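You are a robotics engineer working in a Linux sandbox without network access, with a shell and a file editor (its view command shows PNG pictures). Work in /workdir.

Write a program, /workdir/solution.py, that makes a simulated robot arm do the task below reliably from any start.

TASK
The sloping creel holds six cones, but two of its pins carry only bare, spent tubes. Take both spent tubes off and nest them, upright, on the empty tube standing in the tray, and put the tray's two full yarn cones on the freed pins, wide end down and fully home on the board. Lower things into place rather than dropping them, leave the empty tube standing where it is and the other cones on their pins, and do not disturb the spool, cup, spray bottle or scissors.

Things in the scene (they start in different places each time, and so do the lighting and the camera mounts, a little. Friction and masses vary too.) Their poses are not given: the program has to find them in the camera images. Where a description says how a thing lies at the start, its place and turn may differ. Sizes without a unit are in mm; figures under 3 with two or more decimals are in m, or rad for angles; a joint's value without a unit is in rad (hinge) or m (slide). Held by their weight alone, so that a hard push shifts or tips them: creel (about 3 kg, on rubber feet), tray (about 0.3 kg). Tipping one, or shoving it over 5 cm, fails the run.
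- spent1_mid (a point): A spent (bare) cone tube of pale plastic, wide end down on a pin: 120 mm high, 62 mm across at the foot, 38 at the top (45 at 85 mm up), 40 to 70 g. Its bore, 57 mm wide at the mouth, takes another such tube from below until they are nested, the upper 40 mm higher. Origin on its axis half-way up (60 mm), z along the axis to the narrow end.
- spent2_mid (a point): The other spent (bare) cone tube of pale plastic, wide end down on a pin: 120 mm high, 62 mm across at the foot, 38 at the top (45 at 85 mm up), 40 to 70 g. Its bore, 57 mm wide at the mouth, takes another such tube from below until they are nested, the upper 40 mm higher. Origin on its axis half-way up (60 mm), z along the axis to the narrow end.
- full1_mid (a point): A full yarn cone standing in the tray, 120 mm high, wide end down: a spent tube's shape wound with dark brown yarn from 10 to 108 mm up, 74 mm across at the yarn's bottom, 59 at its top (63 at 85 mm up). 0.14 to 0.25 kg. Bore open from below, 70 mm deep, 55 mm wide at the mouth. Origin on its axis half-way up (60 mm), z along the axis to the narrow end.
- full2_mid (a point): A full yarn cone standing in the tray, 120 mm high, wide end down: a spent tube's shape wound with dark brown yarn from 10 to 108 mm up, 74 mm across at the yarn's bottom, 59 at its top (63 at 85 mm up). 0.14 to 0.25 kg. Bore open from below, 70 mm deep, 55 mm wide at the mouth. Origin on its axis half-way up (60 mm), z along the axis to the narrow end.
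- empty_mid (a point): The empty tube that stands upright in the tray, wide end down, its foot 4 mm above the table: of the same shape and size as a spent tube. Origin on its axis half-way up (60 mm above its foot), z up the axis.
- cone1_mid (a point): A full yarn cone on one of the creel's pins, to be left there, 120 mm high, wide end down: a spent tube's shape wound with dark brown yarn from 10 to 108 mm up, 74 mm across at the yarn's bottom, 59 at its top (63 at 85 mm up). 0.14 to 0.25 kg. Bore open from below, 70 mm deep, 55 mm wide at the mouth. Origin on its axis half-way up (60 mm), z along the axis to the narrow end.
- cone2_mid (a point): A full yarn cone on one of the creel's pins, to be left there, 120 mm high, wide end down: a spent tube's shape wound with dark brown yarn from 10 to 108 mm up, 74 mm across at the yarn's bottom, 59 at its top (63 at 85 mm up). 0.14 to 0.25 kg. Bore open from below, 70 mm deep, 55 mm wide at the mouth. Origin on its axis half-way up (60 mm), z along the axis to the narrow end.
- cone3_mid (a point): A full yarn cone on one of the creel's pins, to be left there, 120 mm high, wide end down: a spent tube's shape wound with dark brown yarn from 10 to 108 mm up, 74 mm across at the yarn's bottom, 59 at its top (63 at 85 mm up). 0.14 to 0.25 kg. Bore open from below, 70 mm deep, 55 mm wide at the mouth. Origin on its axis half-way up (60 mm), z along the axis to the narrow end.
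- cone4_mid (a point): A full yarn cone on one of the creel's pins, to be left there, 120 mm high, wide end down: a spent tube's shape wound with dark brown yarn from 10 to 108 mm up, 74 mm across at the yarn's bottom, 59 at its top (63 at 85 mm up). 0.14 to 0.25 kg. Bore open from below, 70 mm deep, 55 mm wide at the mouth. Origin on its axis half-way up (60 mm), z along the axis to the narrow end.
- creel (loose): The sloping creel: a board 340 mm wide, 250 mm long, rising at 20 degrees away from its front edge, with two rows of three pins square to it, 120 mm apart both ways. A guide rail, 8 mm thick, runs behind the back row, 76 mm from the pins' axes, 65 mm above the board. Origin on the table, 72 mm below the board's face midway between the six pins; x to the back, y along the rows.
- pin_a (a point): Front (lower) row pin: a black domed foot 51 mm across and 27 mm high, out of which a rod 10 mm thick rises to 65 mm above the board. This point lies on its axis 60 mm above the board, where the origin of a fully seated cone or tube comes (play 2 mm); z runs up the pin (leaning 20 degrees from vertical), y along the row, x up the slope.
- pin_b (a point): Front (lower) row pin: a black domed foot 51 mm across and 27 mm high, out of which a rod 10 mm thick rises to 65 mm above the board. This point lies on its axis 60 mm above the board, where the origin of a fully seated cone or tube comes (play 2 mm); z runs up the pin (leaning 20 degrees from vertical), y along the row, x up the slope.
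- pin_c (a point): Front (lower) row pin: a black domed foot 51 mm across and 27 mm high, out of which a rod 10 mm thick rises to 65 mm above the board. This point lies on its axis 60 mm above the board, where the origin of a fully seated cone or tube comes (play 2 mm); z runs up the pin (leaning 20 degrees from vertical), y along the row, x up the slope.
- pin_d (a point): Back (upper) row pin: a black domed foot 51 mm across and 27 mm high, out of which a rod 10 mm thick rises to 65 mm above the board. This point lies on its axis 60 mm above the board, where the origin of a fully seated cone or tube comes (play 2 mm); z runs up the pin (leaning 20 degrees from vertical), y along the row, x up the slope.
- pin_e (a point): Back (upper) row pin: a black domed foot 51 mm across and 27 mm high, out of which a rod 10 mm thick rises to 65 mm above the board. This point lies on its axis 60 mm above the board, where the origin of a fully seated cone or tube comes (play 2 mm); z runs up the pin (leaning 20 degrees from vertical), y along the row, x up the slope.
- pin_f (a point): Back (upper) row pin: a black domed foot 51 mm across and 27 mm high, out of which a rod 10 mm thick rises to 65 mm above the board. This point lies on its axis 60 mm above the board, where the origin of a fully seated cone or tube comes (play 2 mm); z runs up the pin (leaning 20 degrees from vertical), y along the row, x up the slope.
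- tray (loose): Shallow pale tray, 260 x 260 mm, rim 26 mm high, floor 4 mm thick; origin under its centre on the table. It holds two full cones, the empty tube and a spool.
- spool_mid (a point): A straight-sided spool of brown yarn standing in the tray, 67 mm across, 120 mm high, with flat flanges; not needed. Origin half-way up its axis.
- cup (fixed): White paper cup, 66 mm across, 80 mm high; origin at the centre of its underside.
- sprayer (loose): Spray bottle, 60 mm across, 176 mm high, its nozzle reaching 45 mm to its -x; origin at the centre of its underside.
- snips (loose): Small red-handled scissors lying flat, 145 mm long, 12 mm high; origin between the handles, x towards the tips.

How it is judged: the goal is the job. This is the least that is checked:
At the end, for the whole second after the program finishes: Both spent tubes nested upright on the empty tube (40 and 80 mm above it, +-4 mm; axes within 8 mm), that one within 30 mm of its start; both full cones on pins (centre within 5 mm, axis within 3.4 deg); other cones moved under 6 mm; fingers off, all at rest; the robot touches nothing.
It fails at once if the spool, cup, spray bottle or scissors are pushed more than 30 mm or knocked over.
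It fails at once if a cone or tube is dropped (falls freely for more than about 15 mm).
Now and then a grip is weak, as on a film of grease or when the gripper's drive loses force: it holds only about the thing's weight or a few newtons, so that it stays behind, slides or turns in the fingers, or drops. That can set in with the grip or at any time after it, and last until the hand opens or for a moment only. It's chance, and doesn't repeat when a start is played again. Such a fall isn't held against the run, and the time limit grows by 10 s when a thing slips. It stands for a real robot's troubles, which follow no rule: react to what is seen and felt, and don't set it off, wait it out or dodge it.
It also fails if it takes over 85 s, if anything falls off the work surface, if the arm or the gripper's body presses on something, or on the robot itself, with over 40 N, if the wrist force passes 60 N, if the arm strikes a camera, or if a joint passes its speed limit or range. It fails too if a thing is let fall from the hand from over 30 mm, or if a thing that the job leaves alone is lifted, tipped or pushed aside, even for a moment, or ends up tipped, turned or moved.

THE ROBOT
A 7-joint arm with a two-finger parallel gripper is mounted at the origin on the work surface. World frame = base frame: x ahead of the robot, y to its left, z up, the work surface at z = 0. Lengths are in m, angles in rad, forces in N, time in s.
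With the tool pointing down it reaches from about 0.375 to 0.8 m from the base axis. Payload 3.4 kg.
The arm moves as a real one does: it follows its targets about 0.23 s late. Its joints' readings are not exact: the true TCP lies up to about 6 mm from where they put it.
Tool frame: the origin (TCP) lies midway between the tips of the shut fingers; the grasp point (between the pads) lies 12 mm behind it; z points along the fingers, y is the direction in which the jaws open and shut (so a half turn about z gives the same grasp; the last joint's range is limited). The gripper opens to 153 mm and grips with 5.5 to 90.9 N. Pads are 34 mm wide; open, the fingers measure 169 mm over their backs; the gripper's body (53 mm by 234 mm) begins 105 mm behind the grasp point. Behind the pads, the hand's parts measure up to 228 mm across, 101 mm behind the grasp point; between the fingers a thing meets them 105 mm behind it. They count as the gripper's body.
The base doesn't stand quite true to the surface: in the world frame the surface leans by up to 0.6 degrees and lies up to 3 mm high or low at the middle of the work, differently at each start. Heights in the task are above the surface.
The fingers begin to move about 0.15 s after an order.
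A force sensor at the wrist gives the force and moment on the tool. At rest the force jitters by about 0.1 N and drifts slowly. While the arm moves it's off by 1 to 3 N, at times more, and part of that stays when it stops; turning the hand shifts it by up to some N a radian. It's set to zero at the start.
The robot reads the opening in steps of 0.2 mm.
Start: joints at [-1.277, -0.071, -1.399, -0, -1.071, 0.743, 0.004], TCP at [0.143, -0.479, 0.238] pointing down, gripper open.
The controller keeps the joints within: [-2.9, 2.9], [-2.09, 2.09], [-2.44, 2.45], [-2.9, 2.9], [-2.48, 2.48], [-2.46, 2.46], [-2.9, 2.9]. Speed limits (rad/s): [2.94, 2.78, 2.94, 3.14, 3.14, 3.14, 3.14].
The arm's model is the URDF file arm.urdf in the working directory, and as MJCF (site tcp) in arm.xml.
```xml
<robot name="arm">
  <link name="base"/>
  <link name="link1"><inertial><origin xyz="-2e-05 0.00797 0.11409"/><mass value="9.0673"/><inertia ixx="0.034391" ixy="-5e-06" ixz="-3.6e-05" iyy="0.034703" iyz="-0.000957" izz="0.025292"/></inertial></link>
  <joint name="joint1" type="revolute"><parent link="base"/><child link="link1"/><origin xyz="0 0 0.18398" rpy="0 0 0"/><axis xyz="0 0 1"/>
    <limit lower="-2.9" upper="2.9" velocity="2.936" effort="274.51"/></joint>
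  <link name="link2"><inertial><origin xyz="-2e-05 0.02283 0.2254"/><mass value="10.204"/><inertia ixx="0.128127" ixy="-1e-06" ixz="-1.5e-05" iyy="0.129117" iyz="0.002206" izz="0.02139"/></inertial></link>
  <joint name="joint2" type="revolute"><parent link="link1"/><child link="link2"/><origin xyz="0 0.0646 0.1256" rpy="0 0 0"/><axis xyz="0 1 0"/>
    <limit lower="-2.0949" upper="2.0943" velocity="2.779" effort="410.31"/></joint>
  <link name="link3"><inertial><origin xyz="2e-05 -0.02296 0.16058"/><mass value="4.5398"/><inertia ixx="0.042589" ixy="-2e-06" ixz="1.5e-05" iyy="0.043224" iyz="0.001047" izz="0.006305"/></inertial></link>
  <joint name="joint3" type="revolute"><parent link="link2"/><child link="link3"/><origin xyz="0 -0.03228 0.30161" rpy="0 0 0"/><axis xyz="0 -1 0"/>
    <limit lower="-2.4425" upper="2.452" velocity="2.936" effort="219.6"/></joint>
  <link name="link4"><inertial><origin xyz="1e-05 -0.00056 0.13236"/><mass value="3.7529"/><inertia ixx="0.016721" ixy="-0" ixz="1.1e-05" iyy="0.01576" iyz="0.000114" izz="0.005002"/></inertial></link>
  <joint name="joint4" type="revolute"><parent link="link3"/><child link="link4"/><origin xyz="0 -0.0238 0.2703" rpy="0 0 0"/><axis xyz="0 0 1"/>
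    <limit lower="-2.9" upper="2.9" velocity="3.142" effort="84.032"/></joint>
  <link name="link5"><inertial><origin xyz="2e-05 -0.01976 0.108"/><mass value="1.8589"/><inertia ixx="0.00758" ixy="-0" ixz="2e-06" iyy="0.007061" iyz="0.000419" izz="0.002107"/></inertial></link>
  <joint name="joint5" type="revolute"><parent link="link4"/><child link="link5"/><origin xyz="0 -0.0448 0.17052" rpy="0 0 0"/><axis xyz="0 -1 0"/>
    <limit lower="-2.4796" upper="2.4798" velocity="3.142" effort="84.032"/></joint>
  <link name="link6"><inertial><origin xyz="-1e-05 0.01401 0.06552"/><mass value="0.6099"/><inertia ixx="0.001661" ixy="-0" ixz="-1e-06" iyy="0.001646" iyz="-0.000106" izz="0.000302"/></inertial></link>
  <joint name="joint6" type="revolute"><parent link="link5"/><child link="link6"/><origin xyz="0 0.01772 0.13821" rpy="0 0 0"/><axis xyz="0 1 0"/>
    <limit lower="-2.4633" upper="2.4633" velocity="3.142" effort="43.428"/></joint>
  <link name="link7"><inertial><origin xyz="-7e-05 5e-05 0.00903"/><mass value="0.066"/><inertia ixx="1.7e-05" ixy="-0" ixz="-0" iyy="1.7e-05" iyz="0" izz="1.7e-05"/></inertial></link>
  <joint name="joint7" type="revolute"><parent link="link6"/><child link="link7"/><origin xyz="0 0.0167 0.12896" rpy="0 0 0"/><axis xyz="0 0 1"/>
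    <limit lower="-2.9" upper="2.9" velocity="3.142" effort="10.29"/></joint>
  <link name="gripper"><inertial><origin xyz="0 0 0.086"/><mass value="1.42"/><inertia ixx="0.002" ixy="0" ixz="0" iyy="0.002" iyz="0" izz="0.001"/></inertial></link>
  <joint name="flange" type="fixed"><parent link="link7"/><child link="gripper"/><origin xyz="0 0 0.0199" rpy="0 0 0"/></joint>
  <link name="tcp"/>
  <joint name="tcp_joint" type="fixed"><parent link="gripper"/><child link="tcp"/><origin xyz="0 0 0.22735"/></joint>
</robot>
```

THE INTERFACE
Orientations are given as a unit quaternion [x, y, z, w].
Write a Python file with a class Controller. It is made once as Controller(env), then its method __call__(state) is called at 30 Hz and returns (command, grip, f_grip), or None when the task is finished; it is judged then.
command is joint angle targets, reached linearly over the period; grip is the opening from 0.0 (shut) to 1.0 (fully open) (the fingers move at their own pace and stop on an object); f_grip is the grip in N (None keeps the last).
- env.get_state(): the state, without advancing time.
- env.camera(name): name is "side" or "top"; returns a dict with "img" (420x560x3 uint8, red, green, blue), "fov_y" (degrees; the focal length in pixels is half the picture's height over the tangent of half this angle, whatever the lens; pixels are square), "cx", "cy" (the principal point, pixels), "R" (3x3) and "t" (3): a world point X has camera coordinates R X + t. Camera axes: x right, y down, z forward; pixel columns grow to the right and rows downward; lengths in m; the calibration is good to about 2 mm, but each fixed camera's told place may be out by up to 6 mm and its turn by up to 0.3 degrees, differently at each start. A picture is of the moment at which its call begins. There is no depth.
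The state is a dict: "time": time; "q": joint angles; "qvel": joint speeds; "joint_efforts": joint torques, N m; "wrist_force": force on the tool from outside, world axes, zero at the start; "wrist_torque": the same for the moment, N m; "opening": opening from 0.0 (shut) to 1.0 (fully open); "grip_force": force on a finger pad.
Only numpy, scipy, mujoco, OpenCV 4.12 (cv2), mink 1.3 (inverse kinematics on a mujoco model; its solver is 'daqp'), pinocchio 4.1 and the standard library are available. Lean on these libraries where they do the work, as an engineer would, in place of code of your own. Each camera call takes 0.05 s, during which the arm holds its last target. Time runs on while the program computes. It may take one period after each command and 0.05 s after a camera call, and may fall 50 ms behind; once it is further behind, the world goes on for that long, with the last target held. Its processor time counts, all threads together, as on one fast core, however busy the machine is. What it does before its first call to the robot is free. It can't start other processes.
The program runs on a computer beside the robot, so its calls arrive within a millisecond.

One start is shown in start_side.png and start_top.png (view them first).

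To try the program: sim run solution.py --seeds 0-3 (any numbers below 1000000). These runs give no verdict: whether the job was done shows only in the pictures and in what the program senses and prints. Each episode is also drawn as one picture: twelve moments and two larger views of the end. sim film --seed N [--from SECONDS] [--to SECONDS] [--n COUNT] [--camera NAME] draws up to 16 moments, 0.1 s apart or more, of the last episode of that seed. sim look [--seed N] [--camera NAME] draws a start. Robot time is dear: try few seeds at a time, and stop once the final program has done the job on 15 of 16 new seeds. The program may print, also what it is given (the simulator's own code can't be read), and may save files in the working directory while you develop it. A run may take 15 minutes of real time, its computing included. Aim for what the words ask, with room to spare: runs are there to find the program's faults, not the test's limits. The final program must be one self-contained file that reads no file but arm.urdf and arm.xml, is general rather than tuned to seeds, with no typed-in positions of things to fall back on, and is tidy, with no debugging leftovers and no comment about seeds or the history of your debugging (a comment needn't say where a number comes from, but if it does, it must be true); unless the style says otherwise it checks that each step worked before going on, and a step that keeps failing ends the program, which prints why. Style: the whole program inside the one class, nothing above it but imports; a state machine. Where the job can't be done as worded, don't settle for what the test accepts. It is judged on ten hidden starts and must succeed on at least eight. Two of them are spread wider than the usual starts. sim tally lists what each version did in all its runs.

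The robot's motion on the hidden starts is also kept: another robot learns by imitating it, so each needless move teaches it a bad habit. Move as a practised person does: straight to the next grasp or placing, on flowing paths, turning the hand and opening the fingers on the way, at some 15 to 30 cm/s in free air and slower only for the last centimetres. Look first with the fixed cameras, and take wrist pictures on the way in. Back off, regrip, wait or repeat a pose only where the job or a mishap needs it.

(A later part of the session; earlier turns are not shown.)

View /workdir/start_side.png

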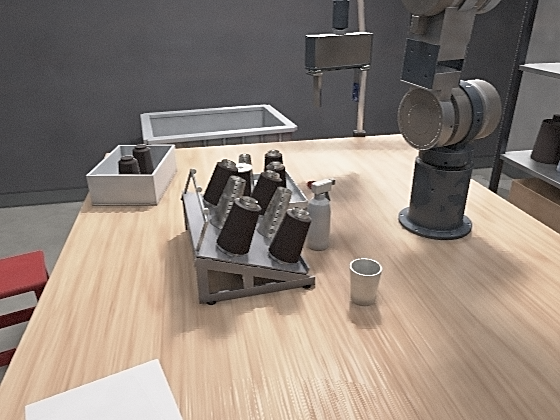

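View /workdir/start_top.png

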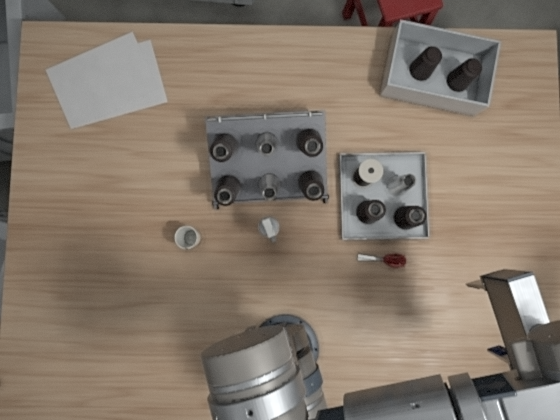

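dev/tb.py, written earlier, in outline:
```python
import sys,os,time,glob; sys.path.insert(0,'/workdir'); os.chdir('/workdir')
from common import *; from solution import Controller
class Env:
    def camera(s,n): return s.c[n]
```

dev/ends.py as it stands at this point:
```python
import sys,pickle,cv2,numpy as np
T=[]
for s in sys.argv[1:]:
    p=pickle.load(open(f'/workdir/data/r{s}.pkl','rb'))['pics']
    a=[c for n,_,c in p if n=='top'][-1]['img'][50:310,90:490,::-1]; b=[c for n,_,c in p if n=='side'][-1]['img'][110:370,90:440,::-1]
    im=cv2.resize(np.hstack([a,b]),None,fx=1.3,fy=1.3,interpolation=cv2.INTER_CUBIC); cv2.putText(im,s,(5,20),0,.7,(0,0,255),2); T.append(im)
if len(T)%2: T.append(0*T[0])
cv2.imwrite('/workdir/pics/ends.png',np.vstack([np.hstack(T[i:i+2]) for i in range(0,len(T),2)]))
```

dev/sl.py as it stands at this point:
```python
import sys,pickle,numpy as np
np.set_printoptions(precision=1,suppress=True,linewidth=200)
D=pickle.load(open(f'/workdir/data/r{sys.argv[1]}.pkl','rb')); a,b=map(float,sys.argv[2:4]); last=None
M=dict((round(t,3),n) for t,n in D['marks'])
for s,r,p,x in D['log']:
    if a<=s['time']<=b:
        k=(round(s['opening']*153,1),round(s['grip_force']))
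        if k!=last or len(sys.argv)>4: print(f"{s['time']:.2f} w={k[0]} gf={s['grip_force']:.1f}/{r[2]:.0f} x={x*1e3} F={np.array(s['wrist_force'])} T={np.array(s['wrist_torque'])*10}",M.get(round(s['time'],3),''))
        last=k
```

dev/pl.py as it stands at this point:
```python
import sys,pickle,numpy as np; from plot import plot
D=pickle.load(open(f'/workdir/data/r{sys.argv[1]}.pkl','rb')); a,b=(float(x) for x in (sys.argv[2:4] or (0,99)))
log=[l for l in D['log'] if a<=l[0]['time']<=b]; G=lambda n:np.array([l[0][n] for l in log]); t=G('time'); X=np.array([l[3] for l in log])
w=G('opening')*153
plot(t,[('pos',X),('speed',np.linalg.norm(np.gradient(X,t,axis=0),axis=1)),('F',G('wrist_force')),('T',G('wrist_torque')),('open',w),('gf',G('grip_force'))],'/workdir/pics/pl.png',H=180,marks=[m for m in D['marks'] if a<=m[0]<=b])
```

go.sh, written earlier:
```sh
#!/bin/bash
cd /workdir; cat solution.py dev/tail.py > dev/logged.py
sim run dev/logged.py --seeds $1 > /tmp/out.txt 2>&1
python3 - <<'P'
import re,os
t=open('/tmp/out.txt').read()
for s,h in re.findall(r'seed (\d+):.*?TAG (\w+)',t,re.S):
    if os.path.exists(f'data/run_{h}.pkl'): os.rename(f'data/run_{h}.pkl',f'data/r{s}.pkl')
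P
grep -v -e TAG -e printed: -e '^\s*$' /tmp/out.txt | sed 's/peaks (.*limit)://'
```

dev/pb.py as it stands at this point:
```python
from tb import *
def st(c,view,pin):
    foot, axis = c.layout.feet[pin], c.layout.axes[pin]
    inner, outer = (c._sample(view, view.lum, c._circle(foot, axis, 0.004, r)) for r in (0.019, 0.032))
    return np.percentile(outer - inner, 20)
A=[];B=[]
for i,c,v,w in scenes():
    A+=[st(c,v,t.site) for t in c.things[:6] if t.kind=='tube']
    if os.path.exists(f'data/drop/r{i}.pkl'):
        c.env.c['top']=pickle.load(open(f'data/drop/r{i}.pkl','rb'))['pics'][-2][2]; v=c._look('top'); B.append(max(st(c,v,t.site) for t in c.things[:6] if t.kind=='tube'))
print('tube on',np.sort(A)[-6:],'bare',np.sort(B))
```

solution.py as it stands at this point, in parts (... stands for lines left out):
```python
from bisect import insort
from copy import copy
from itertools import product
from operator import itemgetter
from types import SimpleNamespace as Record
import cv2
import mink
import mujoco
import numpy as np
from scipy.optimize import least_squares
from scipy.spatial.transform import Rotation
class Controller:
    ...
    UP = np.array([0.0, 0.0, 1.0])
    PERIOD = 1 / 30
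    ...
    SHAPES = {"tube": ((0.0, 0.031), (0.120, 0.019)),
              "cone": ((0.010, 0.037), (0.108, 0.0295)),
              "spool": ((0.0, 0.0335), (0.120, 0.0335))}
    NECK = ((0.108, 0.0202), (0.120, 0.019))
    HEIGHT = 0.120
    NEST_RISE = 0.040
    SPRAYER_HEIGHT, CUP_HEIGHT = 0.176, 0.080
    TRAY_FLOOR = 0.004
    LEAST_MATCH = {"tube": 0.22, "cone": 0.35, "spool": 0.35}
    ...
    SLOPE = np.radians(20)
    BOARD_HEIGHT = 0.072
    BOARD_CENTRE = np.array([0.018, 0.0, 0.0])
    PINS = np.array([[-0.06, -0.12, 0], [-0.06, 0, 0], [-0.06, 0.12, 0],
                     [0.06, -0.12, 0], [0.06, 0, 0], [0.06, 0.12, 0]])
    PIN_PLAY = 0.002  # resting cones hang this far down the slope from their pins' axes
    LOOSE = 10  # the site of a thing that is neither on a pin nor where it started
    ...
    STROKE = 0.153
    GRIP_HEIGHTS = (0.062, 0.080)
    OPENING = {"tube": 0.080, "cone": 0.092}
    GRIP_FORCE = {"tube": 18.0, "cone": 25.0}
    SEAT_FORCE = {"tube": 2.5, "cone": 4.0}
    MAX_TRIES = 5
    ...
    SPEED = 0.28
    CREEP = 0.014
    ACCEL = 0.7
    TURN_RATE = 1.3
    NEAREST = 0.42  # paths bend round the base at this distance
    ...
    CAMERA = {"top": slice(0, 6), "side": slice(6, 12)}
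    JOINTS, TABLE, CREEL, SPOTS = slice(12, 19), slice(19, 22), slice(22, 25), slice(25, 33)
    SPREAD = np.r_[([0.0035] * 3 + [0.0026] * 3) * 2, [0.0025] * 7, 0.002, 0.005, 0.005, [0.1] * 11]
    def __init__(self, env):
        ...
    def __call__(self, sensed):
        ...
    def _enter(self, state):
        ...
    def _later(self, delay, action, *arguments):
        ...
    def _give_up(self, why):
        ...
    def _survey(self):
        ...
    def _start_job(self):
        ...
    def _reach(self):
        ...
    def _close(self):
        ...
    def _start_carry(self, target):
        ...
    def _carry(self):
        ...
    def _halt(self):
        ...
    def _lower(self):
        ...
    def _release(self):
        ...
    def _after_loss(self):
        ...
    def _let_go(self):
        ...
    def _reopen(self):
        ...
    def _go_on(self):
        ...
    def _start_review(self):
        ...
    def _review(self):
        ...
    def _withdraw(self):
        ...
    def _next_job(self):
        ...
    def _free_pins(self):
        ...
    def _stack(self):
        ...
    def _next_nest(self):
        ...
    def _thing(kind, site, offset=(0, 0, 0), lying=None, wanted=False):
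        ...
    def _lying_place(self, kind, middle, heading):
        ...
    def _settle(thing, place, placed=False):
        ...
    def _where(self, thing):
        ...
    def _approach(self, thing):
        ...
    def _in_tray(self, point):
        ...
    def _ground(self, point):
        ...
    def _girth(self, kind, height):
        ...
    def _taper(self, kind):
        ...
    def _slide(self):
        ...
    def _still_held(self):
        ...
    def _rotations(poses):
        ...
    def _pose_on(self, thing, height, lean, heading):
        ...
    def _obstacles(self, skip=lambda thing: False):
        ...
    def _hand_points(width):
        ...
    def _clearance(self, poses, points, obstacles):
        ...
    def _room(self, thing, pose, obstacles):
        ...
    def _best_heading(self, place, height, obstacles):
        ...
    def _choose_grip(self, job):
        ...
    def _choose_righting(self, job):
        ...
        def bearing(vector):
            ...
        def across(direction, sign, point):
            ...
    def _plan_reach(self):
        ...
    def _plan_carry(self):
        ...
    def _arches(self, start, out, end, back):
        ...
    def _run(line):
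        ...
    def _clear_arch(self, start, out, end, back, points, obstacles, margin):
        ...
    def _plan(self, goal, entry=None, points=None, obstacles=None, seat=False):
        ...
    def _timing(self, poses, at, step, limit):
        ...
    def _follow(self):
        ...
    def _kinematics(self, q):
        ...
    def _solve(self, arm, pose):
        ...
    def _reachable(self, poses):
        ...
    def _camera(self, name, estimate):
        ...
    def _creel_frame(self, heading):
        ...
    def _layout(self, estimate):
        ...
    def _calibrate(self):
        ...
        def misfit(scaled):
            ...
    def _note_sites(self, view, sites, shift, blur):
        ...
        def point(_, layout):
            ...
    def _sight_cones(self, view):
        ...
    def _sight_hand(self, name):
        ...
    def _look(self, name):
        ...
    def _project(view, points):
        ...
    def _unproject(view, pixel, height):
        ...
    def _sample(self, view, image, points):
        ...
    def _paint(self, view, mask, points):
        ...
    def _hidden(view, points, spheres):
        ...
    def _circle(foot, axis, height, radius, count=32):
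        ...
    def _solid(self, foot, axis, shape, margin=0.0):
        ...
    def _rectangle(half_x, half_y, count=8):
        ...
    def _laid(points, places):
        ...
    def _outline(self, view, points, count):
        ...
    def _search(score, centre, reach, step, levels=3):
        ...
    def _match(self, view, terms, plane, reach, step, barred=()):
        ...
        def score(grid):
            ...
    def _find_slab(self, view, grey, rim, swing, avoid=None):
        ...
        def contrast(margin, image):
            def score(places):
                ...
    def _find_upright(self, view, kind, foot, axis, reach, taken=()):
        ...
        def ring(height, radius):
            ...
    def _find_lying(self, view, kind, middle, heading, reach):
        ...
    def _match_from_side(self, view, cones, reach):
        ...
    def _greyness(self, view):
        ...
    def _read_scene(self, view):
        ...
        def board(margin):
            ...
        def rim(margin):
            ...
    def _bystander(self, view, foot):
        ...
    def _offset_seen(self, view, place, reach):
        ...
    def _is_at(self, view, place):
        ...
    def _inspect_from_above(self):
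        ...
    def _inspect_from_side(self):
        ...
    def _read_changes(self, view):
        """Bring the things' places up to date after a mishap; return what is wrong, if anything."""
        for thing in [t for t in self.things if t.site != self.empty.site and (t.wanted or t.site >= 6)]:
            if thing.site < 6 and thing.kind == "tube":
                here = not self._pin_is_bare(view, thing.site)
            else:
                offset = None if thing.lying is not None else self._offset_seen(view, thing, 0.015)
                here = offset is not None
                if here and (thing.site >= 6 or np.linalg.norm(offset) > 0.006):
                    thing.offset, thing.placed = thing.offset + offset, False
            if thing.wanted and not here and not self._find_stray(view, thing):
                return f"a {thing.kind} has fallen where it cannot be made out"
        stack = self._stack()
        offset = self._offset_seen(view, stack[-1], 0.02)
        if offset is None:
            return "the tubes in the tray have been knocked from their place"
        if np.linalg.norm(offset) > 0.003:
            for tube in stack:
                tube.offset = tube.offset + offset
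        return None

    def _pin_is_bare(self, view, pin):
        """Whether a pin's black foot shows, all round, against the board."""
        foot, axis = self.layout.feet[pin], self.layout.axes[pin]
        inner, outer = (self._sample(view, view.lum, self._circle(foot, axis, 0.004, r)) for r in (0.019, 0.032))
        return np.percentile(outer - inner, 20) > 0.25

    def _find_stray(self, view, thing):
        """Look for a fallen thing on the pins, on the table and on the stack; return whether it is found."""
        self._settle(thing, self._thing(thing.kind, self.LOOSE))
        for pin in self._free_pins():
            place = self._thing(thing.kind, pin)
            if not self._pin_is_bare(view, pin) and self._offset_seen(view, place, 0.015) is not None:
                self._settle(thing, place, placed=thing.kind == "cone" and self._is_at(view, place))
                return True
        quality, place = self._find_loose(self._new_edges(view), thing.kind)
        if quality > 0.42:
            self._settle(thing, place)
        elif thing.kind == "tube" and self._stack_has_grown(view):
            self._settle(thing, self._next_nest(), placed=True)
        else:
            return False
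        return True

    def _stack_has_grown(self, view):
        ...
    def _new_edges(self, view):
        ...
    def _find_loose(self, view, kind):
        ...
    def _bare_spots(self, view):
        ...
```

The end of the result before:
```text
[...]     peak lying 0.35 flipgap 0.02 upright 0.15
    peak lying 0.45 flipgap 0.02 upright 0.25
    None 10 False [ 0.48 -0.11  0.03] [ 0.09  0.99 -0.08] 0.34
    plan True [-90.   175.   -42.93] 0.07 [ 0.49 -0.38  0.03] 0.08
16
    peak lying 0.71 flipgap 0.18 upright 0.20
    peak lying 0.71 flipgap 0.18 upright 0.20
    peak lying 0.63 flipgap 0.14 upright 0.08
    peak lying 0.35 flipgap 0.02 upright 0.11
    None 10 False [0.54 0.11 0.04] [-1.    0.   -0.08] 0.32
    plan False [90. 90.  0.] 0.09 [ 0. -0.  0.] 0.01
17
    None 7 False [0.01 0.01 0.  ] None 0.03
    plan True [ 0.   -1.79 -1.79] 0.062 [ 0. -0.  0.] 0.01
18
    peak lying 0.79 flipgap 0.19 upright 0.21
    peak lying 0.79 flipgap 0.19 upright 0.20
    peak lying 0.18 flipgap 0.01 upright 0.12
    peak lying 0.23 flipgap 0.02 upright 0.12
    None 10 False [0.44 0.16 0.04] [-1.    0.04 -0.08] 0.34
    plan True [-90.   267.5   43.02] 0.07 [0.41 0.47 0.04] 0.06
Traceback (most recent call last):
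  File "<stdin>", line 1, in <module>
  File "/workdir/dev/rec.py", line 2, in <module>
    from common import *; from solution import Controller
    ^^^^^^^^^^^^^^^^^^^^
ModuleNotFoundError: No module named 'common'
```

```bash
cd /workdir; python3 - <<'E'
s=open('solution.py').read()
a=s.index("    def _pin_is_bare("); b=s.index("    def _find_stray(")
s=s[:a]+'''    def _tube_on_pin(self, view, pin):
        """Whether a pin looks as it did at the start, when it carried a spent tube."""
        shape = list(product((0.0, 0.04, 0.08, 0.12), (0.005, 0.011, 0.017)))
        points = self._solid(self.layout.feet[pin], self.layout.axes[pin], shape)
        return np.corrcoef(*(self._sample(view, v.lum, points) for v in (view, self.first_view)))[0, 1] > 0.75

'''+s[b:]
s=s.replace("here = not self._pin_is_bare(view, thing.site)","here = self._tube_on_pin(view, thing.site)")
s=s.replace('''            if not self._pin_is_bare(view, pin) and self._offset_seen(view, place, 0.015) is not None:
''','''            if (self._tube_on_pin(view, pin) if thing.kind == "tube"
                    else self._offset_seen(view, place, 0.015) is not None):
''')
open('solution.py','w').write(s)
E
cd dev; cat > pb.py <<'E'
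from tb import *
from itertools import product
for i,c,v0,w in scenes():
    if os.path.exists(f'data/drop/r{i}.pkl'):
        P=pickle.load(open(f'data/drop/r{i}.pkl','rb'))['pics']; c.env.c['top']=P[0][2]; v0=c._look('top'); c.env.c['top']=P[-2][2]; v=c._look('top'); o=[]
        for t in c.things[:6]:
            if t.kind=='tube':
                pts=c._solid(*c._where(t),list(product((0.0, 0.04, 0.08, 0.12), (0.005, 0.011, 0.017))))
                o.append(np.corrcoef(*(c._sample(v,x.lum,pts) for x in (v,v0)))[0,1]); o.append(c._find_upright(v,'cone',*c._where(t),.015)[1])
        print(i,np.array(o))
E
python3 pb.py; python3 rec.py | grep -A5 ^14
```

```text
11 [0.98 0.19 0.13 0.23]
12 [-0.12  0.2   0.99  0.17]
13 [-0.53  0.22  1.    0.1 ]
14 [-0.23  0.21  0.99  0.19]
15 [-0.02  0.16  0.99  0.13]
16 [1.   0.16 0.02 0.22]
17 [-0.32  0.19  0.99  0.19]
18 [-0.47  0.26  0.99  0.14]
14
    peak lying 0.27 flipgap 0.04 upright 0.15
    peak lying 0.26 flipgap 0.03 upright 0.11
    peak lying 0.16 flipgap 0.03 upright 0.10
    peak lying 0.26 flipgap 0.03 upright 0.15
    None 9 True [0.   0.01 0.04] None 0.47
```

```bash
cd /workdir; sed -i 's/\[0, 1\] > 0.75/[0, 1] > 0.6/' solution.py; dev/go.sh 11 "dict(n=[0],u=(.77,.78))"; dev/go.sh 13 "dict(n=[0],u=(.5,.51))"; dev/go.sh 18 "dict(n=[1],u=(.47,.48))"
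```

```text
seed 11: ran (29.96 s, 0.41 s of it while the program computed)
   {'wrist_N': 41.33, 'joint_speed': 0.31}
    Stopped at 28.6 s: the tube will neither go into place nor back where it was.
    m(10,0.70) m(3,0.47) m(4,0.71) m(2,0.52) 4.3 tube@3 w=48.7 grip=64.4 hd=-6 INJECT 6.2 u=0.78 at [ 490. -124.  263.] m(3,0.71) [reopen 6.9] [review 7.3] see(tube@9,10.7,0.78) see(tube@9,6.2,0.75) stray(True,9,[ 0.  0. 40.],None) see(spool@6,1.4,0.92) see(cone@7,0.0,0.87) see(cone@8,1.4,0.75) see(tube@9,6.2,0.75) see(spool@6,0.4,0.91) see(cone@7,0.0,0.84) see(cone@8,0.0,0.73) see(tube@9,0.6,0.73) 13.3 cone@7 w=64.2 grip=63.5 hd=-6 gap=-2.8 slide=1.4 hd=-6
     see(cone@3,4.0,0.75) see(tube@9,0.4,0.75) 20.6 tube@2 w=48.5 grip=63.7 hd=-6 24.8 tube@2 w=48.5 grip=63.7 hd=-6
seed 11 drawn, picture: /workdir/pics/film_38_11.png
1 run
seed 13: ran (70.27 s, 1.77 s of it while the program computed)
   {'wrist_N': 16.07, 'joint_speed': 0.43}
    m(2,0.71) m(1,0.69) m(7,0.74) m(1,0.76) 2.7 tube@1 w=48.9 grip=63.6 hd=-3 INJECT 4.2 u=0.50 at [ 422. -162.  281.] [reopen 4.8] m(2,0.74) [review 5.3] stray(True,10,[ 823. -195.   29.],[-0.92  0.38 -0.1 ]) see(spool@6,0.0,0.71) see(cone@7,0.0,0.71) see(cone@8,0.0,0.72) see(tube@9,0.4,0.58) stray(True,10,[ 823. -196.   29.],[-0.92  0.38 -0.1 ]) see(spool@6,0.0,0.71) see(cone@7,0.0,0.71) see(cone@8,0.0,0.71) see(tube@9,0.6,0.58) [review 13.3] stray(True,10,[ 823. -196.   29.],[-0.92  0.38 -0.1 ]) see(spool@6,0.0,0.71) see(cone@7,0.0,0.71) see(cone@8,0.0,0.72) see(tube@9,0.4,0.57) stray(True,10,[ 823. -196.   29.],[-0.92  0.38 -0.1 ]) see(spool@6,0.0,0.71) see(cone@7,0.0,0.71) see(cone@8,0.0,0.71) see(tube@9,0.0,0.57) [review 21.6] stray(True,10,[ 823. -196.   29.],[-0.92  0.38 -0.1 ]) see(spool@6,0.0,0.71) see(cone@7,0.0,0.71) see(cone@8,0.0,0.71) see(tube@9,0.0,0.57) stray(True,10,[ 823. -196.   29.],[-0.92  0.38 -0.1 ]) see(spool@6,0.0,0.72) see(cone@7,0.0,0.71) see(cone@8,0.0,0.71) see(tube@9,0.6,0.58) 30.2 tube@10 w=50.2 grip=63.9 hd=67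 gap=6.8 slide=0.0 hd=273
     [review 35.2] see(tube@10,1.8,0.34) see(spool@6,0.0,0.71) see(cone@7,0.0,0.71) see(cone@8,0.0,0.71) see(tube@9,0.4,0.58) see(tube@10,0.0,0.34) see(spool@6,0.0,0.71) see(cone@7,0.0,0.71) see(cone@8,0.0,0.71) see(tube@9,0.6,0.58) 42.6 tube@10 w=49.6 grip=63.6 hd=-3 gap=-0.9 slide=0.0 hd=-3
     48.4 cone@8 w=64.8 grip=63.7 hd=-3 gap=-1.0 slide=1.4 hd=-3
     see(cone@1,1.3,0.60) see(tube@9,3.0,0.62) 55.3 tube@3 w=48.9 grip=63.6 hd=-3 gap=-0.5 slide=0.0 hd=-3
     see(cone@1,1.6,0.74) 63.0 cone@7 w=65.0 grip=63.3 hd=-3 gap=-0.6 slide=1.4 hd=-3
     see(cone@1,1.3,0.60) see(tube@9,3.5,0.61) m(5,0.92) [done 68.8]
seed 13 drawn, picture: /workdir/pics/film_39_13.png
1 run
seed 18: ran (74.48 s, 1.47 s of it while the program computed)
   {'wrist_N': 18.52, 'joint_speed': 0.55}
    m(5,0.72) m(1,0.75) m(5,0.77) m(1,0.78) 2.8 tube@0 w=48.9 grip=63.3 hd=-6 m(2,0.67) gap=1.0 slide=2.1 hd=-6
     10.0 cone@8 w=64.0 grip=63.6 hd=-6 INJECT 11.5 u=0.47 at [580. 122. 288.] [reopen 12.3] [review 12.8] see(spool@6,0.4,0.81) see(cone@7,0.0,0.84) see(cone@8,-1.0,0.02) see(cone@0,-1.0,0.26) stray(True,10,[394.  97.  37.],[-0.3   0.95 -0.08]) see(tube@9,2.5,0.72) see(spool@6,0.0,0.81) see(cone@7,0.0,0.83) see(cone@0,-1.0,0.26) stray(True,10,[391.  97.  37.],[-0.26  0.96 -0.08]) see(tube@9,2.5,0.72) see(spool@6,0.0,0.81) see(cone@7,0.0,0.84) see(cone@0,-1.0,0.26) stray(True,10,[394.  98.  37.],[-0.3   0.95 -0.08]) see(tube@9,2.5,0.73) see(spool@6,0.0,0.81) see(cone@7,0.4,0.84) see(cone@0,-1.0,0.26) stray(True,10,[394.  98.  37.],[-0.3   0.95 -0.08]) see(tube@9,2.5,0.72) see(tube@9,2.2,0.73) 21.5 cone@10 w=65.9 grip=70.1 hd=197 [halt 21.8] 22.2 cone@10 w=65.9 grip=70.1 hd=197 gap=2.0 slide=13.7 hd=197
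     [review 24.4] see(spool@6,0.0,0.80) see(cone@7,0.0,0.85) see(cone@0,-1.0,0.26) stray(True,10,[394. 103.  37.],[-0.3   0.95 -0.08]) see(tube@9,2.5,0.72) see(spool@6,0.0,0.79) see(cone@7,0.0,0.85) see(cone@0,-1.0,0.26) stray(True,10,[394. 103.  37.],[-0.3   0.95 -0.08]) see(tube@9,2.5,0.71) 31.3 cone@10 w=65.9 grip=70.2 hd=198 gap=2.8 slide=0.0 hd=43
     [review 35.3] see(spool@6,0.0,0.80) see(cone@7,0.0,0.85) see(cone@0,-1.0,0.26) stray(True,10,[409. 468.  38.],[ 0.71 -0.71 -0.08]) see(tube@9,2.5,0.71) see(spool@6,0.4,0.79) see(cone@7,0.0,0.85) see(cone@0,-1.0,0.26) stray(True,10,[409. 468.  38.],[ 0.71 -0.71 -0.08]) see(tube@9,2.5,0.71) 41.2 cone@10 w=68.6 grip=49.9 hd=45 gap=4.2 slide=1.4 hd=139
     [review 44.5] see(spool@6,11.3,0.78) see(cone@7,0.0,0.85) see(cone@10,3.6,0.82) see(tube@9,2.5,0.71) see(spool@6,0.4,0.78) see(cone@7,0.0,0.85) see(cone@10,0.0,0.82) see(tube@9,2.5,0.71) 50.2 cone@10 w=65.7 grip=63.6 hd=-6 gap=-0.5 slide=1.4 hd=-6
     see(tube@9,2.2,0.72) 58.0 tube@4 w=49.1 grip=63.4 hd=-6 gap=-0.3 slide=0.0 hd=-6
     see(cone@0,2.8,0.73) 64.8 cone@7 w=64.2 grip=63.6 hd=-6 gap=0.5 slide=0.0 hd=-6
     see(tube@9,2.0,0.78) m(6,0.55) [review 69.8] see(spool@6,0.4,0.79) see(cone@4,2.2,0.86) see(cone@0,3.0,0.73) see(tube@9,2.0,0.77) see(spool@6,0.0,0.79) see(cone@4,2.2,0.86) see(cone@0,3.0,0.73) see(tube@9,2.0,0.77) [done 73.0]
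seed 18 drawn, picture: /workdir/pics/film_40_18.png
1 run
```

```bash
cd /workdir; python3 dev/ends.py 11 13 18; cd dev; python3 sl.py 13 11.5 13.5 a | awk 'NR%4==0'; python3 sl.py 18 21.2 22.3; python3 sl.py 11 24.3 25.2 a | awk 'NR%2==0'; python3 pl.py 18 12 50
```

View /workdir/pics/film_38_11.png

View /workdir/pics/film_40_18.png

View /workdir/pics/pl.png

```text
11.62 w=80.1 gf=0.0/18 x=[549.   40.9 194.5] F=[ 0.4 -0.7 -1. ] T=[2.2 4.9 0. ] 
11.76 w=80.1 gf=0.0/18 x=[574.5  14.5 188.6] F=[ 0.2  1.6 -1.1] T=[ 2.5  5.4 -0. ] 
11.89 w=80.1 gf=0.0/18 x=[600.5 -12.2 183.6] F=[ 0.7 -0.5 -0.5] T=[2.4 5.5 0.1] 
12.03 w=80.1 gf=0.0/18 x=[626.4 -38.2 178.5] F=[ 0.6  0.1 -1.6] T=[2.5 6.  0.1] 
12.16 w=80.1 gf=0.0/18 x=[652.2 -64.3 173.2] F=[0.6 0.8 0.1] T=[ 2.7  6.  -0.1] 
12.29 w=80.1 gf=0.0/18 x=[678.3 -90.4 168. ] F=[-0.9 -0.1  0.9] T=[2.7 6.2 0. ] 
12.43 w=80.1 gf=0.0/18 x=[ 704.4 -116.1  160.9] F=[0.1 0.7 0.6] T=[ 2.6  6.2 -0.1] 
12.56 w=80.1 gf=0.0/18 x=[ 729.1 -140.4  147.7] F=[1.4 0.  0.2] T=[ 2.3  5.8 -0. ] 
12.69 w=80.1 gf=0.0/18 x=[ 748.  -159.4  124.3] F=[ 0.7 -0.8  1.3] T=[ 2.   5.4 -0.2] 
12.82 w=80.1 gf=0.0/18 x=[ 756.7 -169.1   92.4] F=[ 1.5  1.2 -0.1] T=[ 2.5  6.2 -0.2] 
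12.96 w=80.1 gf=0.0/18 x=[ 758.5 -171.6   62. ] F=[0.7 1.4 0.2] T=[ 2.6  6.7 -0.1] 
13.09 w=80.1 gf=0.0/18 x=[ 759.2 -171.9   39.5] F=[ 0.6 -1.  -0.2] T=[ 2.9  6.9 -0. ] 
13.22 w=80.1 gf=0.0/18 x=[ 762.9 -172.1   28.6] F=[ 5.2 -0.7 10.9] T=[-9.5  8.7  5.7] 
13.36 w=80.1 gf=0.0/18 x=[ 765.  -172.1   25.3] F=[11.9 -1.7  4.2] T=[-3.   3.3 12.9] 
13.49 w=80.1 gf=0.0/18 x=[ 764.6 -171.5   26.7] F=[ 5.   0.2 -2.2] T=[4.9 3.3 5.3] 
21.22 w=92.0 gf=0.0/25 x=[372.6 163.8  31.3] F=[ 0.1 -0.6 -0.6] T=[ 1.2  0.2 -0.3] 
21.33 w=89.5 gf=0.0/25 x=[373.3 164.2  28.8] F=[ 0.6 -0.3  0.6] T=[ 1.3  0.1 -0.3] 
21.37 w=84.5 gf=0.0/25 x=[373.4 164.3  28.4] F=[ 0.7 -0.7  0.2] T=[ 1.3  0.1 -0.3] 
21.40 w=78.2 gf=0.0/25 x=[373.6 164.3  28.2] F=[ 0.8 -0.8  0.1] T=[ 1.3  0.2 -0.4] 
21.43 w=71.5 gf=1.8/25 x=[373.6 164.3  28. ] F=[-0.1 -1.   1.2] T=[-0.3  5.7 -1.3] 
21.47 w=66.3 gf=25.1/25 x=[373.7 164.4  27.8] F=[ 0.2 -1.4  2.2] T=[ 0.1  1.  -0.4] 
21.50 w=65.9 gf=25.0/25 x=[373.7 164.4  27.7] F=[ 0.3 -0.3  4.9] T=[ 0.5  0.7 -0.3] carry
21.57 w=65.7 gf=24.9/25 x=[373.8 164.4  27.6] F=[ 0.  -0.3  7.1] T=[-0.2  1.1 -0.2] 
21.67 w=65.7 gf=20.8/25 x=[373.7 164.4  27.5] F=[ 0.6  0.2 -0.3] T=[ 3.   0.5 -0.2] 
21.70 w=65.5 gf=20.0/25 x=[373.7 164.3  27.4] F=[ 0.1  0.1 -0.5] T=[ 2.6  1.2 -0.2] 
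21.73 w=65.3 gf=19.8/25 x=[373.7 164.3  27.4] F=[ 0.5  0.2 -0.3] T=[ 2.8  0.7 -0.2] 
21.77 w=64.6 gf=25.0/25 x=[373.6 164.2  27.4] F=[ 1.4 -0.1 -1.5] T=[ 2.4 -0.1 -0.2] 
21.80 w=64.4 gf=25.0/25 x=[373.2 163.8  27.7] F=[ 1.2 -0.4 -2.3] T=[ 2.2  0.  -0.3] 
21.83 w=64.2 gf=25.0/25 x=[372.6 163.2  28.3] F=[ 0.8 -0.6 -2.8] T=[ 2.1  0.6 -0.3] halt
21.87 w=64.0 gf=25.0/25 x=[372.2 162.7  29.4] F=[ 0.3 -0.7 -2.8] T=[ 2.1  1.  -0.3] 
21.97 w=63.8 gf=25.1/25 x=[373.1 161.5  35.9] F=[ 0.1  0.  -3.5] T=[ 1.8  1.1 -0.3] 
24.36 w=48.5 gf=17.9/18 x=[ 462.2 -280.3  231.6] F=[-0.5 -0.2 -1.2] T=[ 0.1 -0.1  0.1] 
24.43 w=48.5 gf=17.9/18 x=[ 462.8 -281.2  224.5] F=[-0.1  0.4 -0.1] T=[-0.1 -0.2 -0. ] 
24.49 w=48.5 gf=17.9/18 x=[ 463.2 -282.   217.4] F=[0.2 0.4 0.4] T=[-0.1 -0.2  0. ] 
24.56 w=48.5 gf=17.9/18 x=[ 463.3 -282.5  210.1] F=[-0.3 -0.   0.1] T=[-0.1 -0.1 -0. ] 
24.62 w=48.5 gf=17.9/18 x=[ 463.3 -282.8  202.7] F=[-1.  -0.3 -0.7] T=[-0.1 -0.2  0.1] 
24.69 w=48.5 gf=17.9/18 x=[ 463.1 -283.   195.4] F=[-1.2 -1.  -0.8] T=[-0.  -0.1 -0. ] 
24.76 w=48.5 gf=17.9/18 x=[ 463.1 -283.2  188.1] F=[-0.7 -0.3  1.1] T=[ 0.  -0.2  0.1] 
24.82 w=48.5 gf=18.4/18 x=[ 463.8 -283.6  181.5] F=[ 0.6 -0.1  8.4] T=[ 0.3 -5.8  0.6] carry
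24.89 w=48.5 gf=18.1/18 x=[ 464.1 -283.8  175. ] F=[ 1.2 -0.5  1.9] T=[-2.3 -3.9  0.3] 
24.96 w=48.5 gf=17.8/18 x=[ 461.6 -282.4  171.3] F=[-1.1 -0.2 -2.7] T=[0.3 0.5 0.1] 
25.02 w=48.5 gf=17.8/18 x=[ 461.  -282.1  173.1] F=[-0.3  0.4 -1.6] T=[ 0.5  0.3 -0.1] 
25.09 w=48.5 gf=17.8/18 x=[ 462.4 -283.   178.1] F=[-0.1 -0.7 -1.5] T=[ 0.3 -0.4  0. ] 
25.16 w=48.5 gf=17.8/18 x=[ 463.8 -283.9  183.7] F=[ 0.3 -0.5 -0.7] T=[ 0.1 -0.5  0. ]
```

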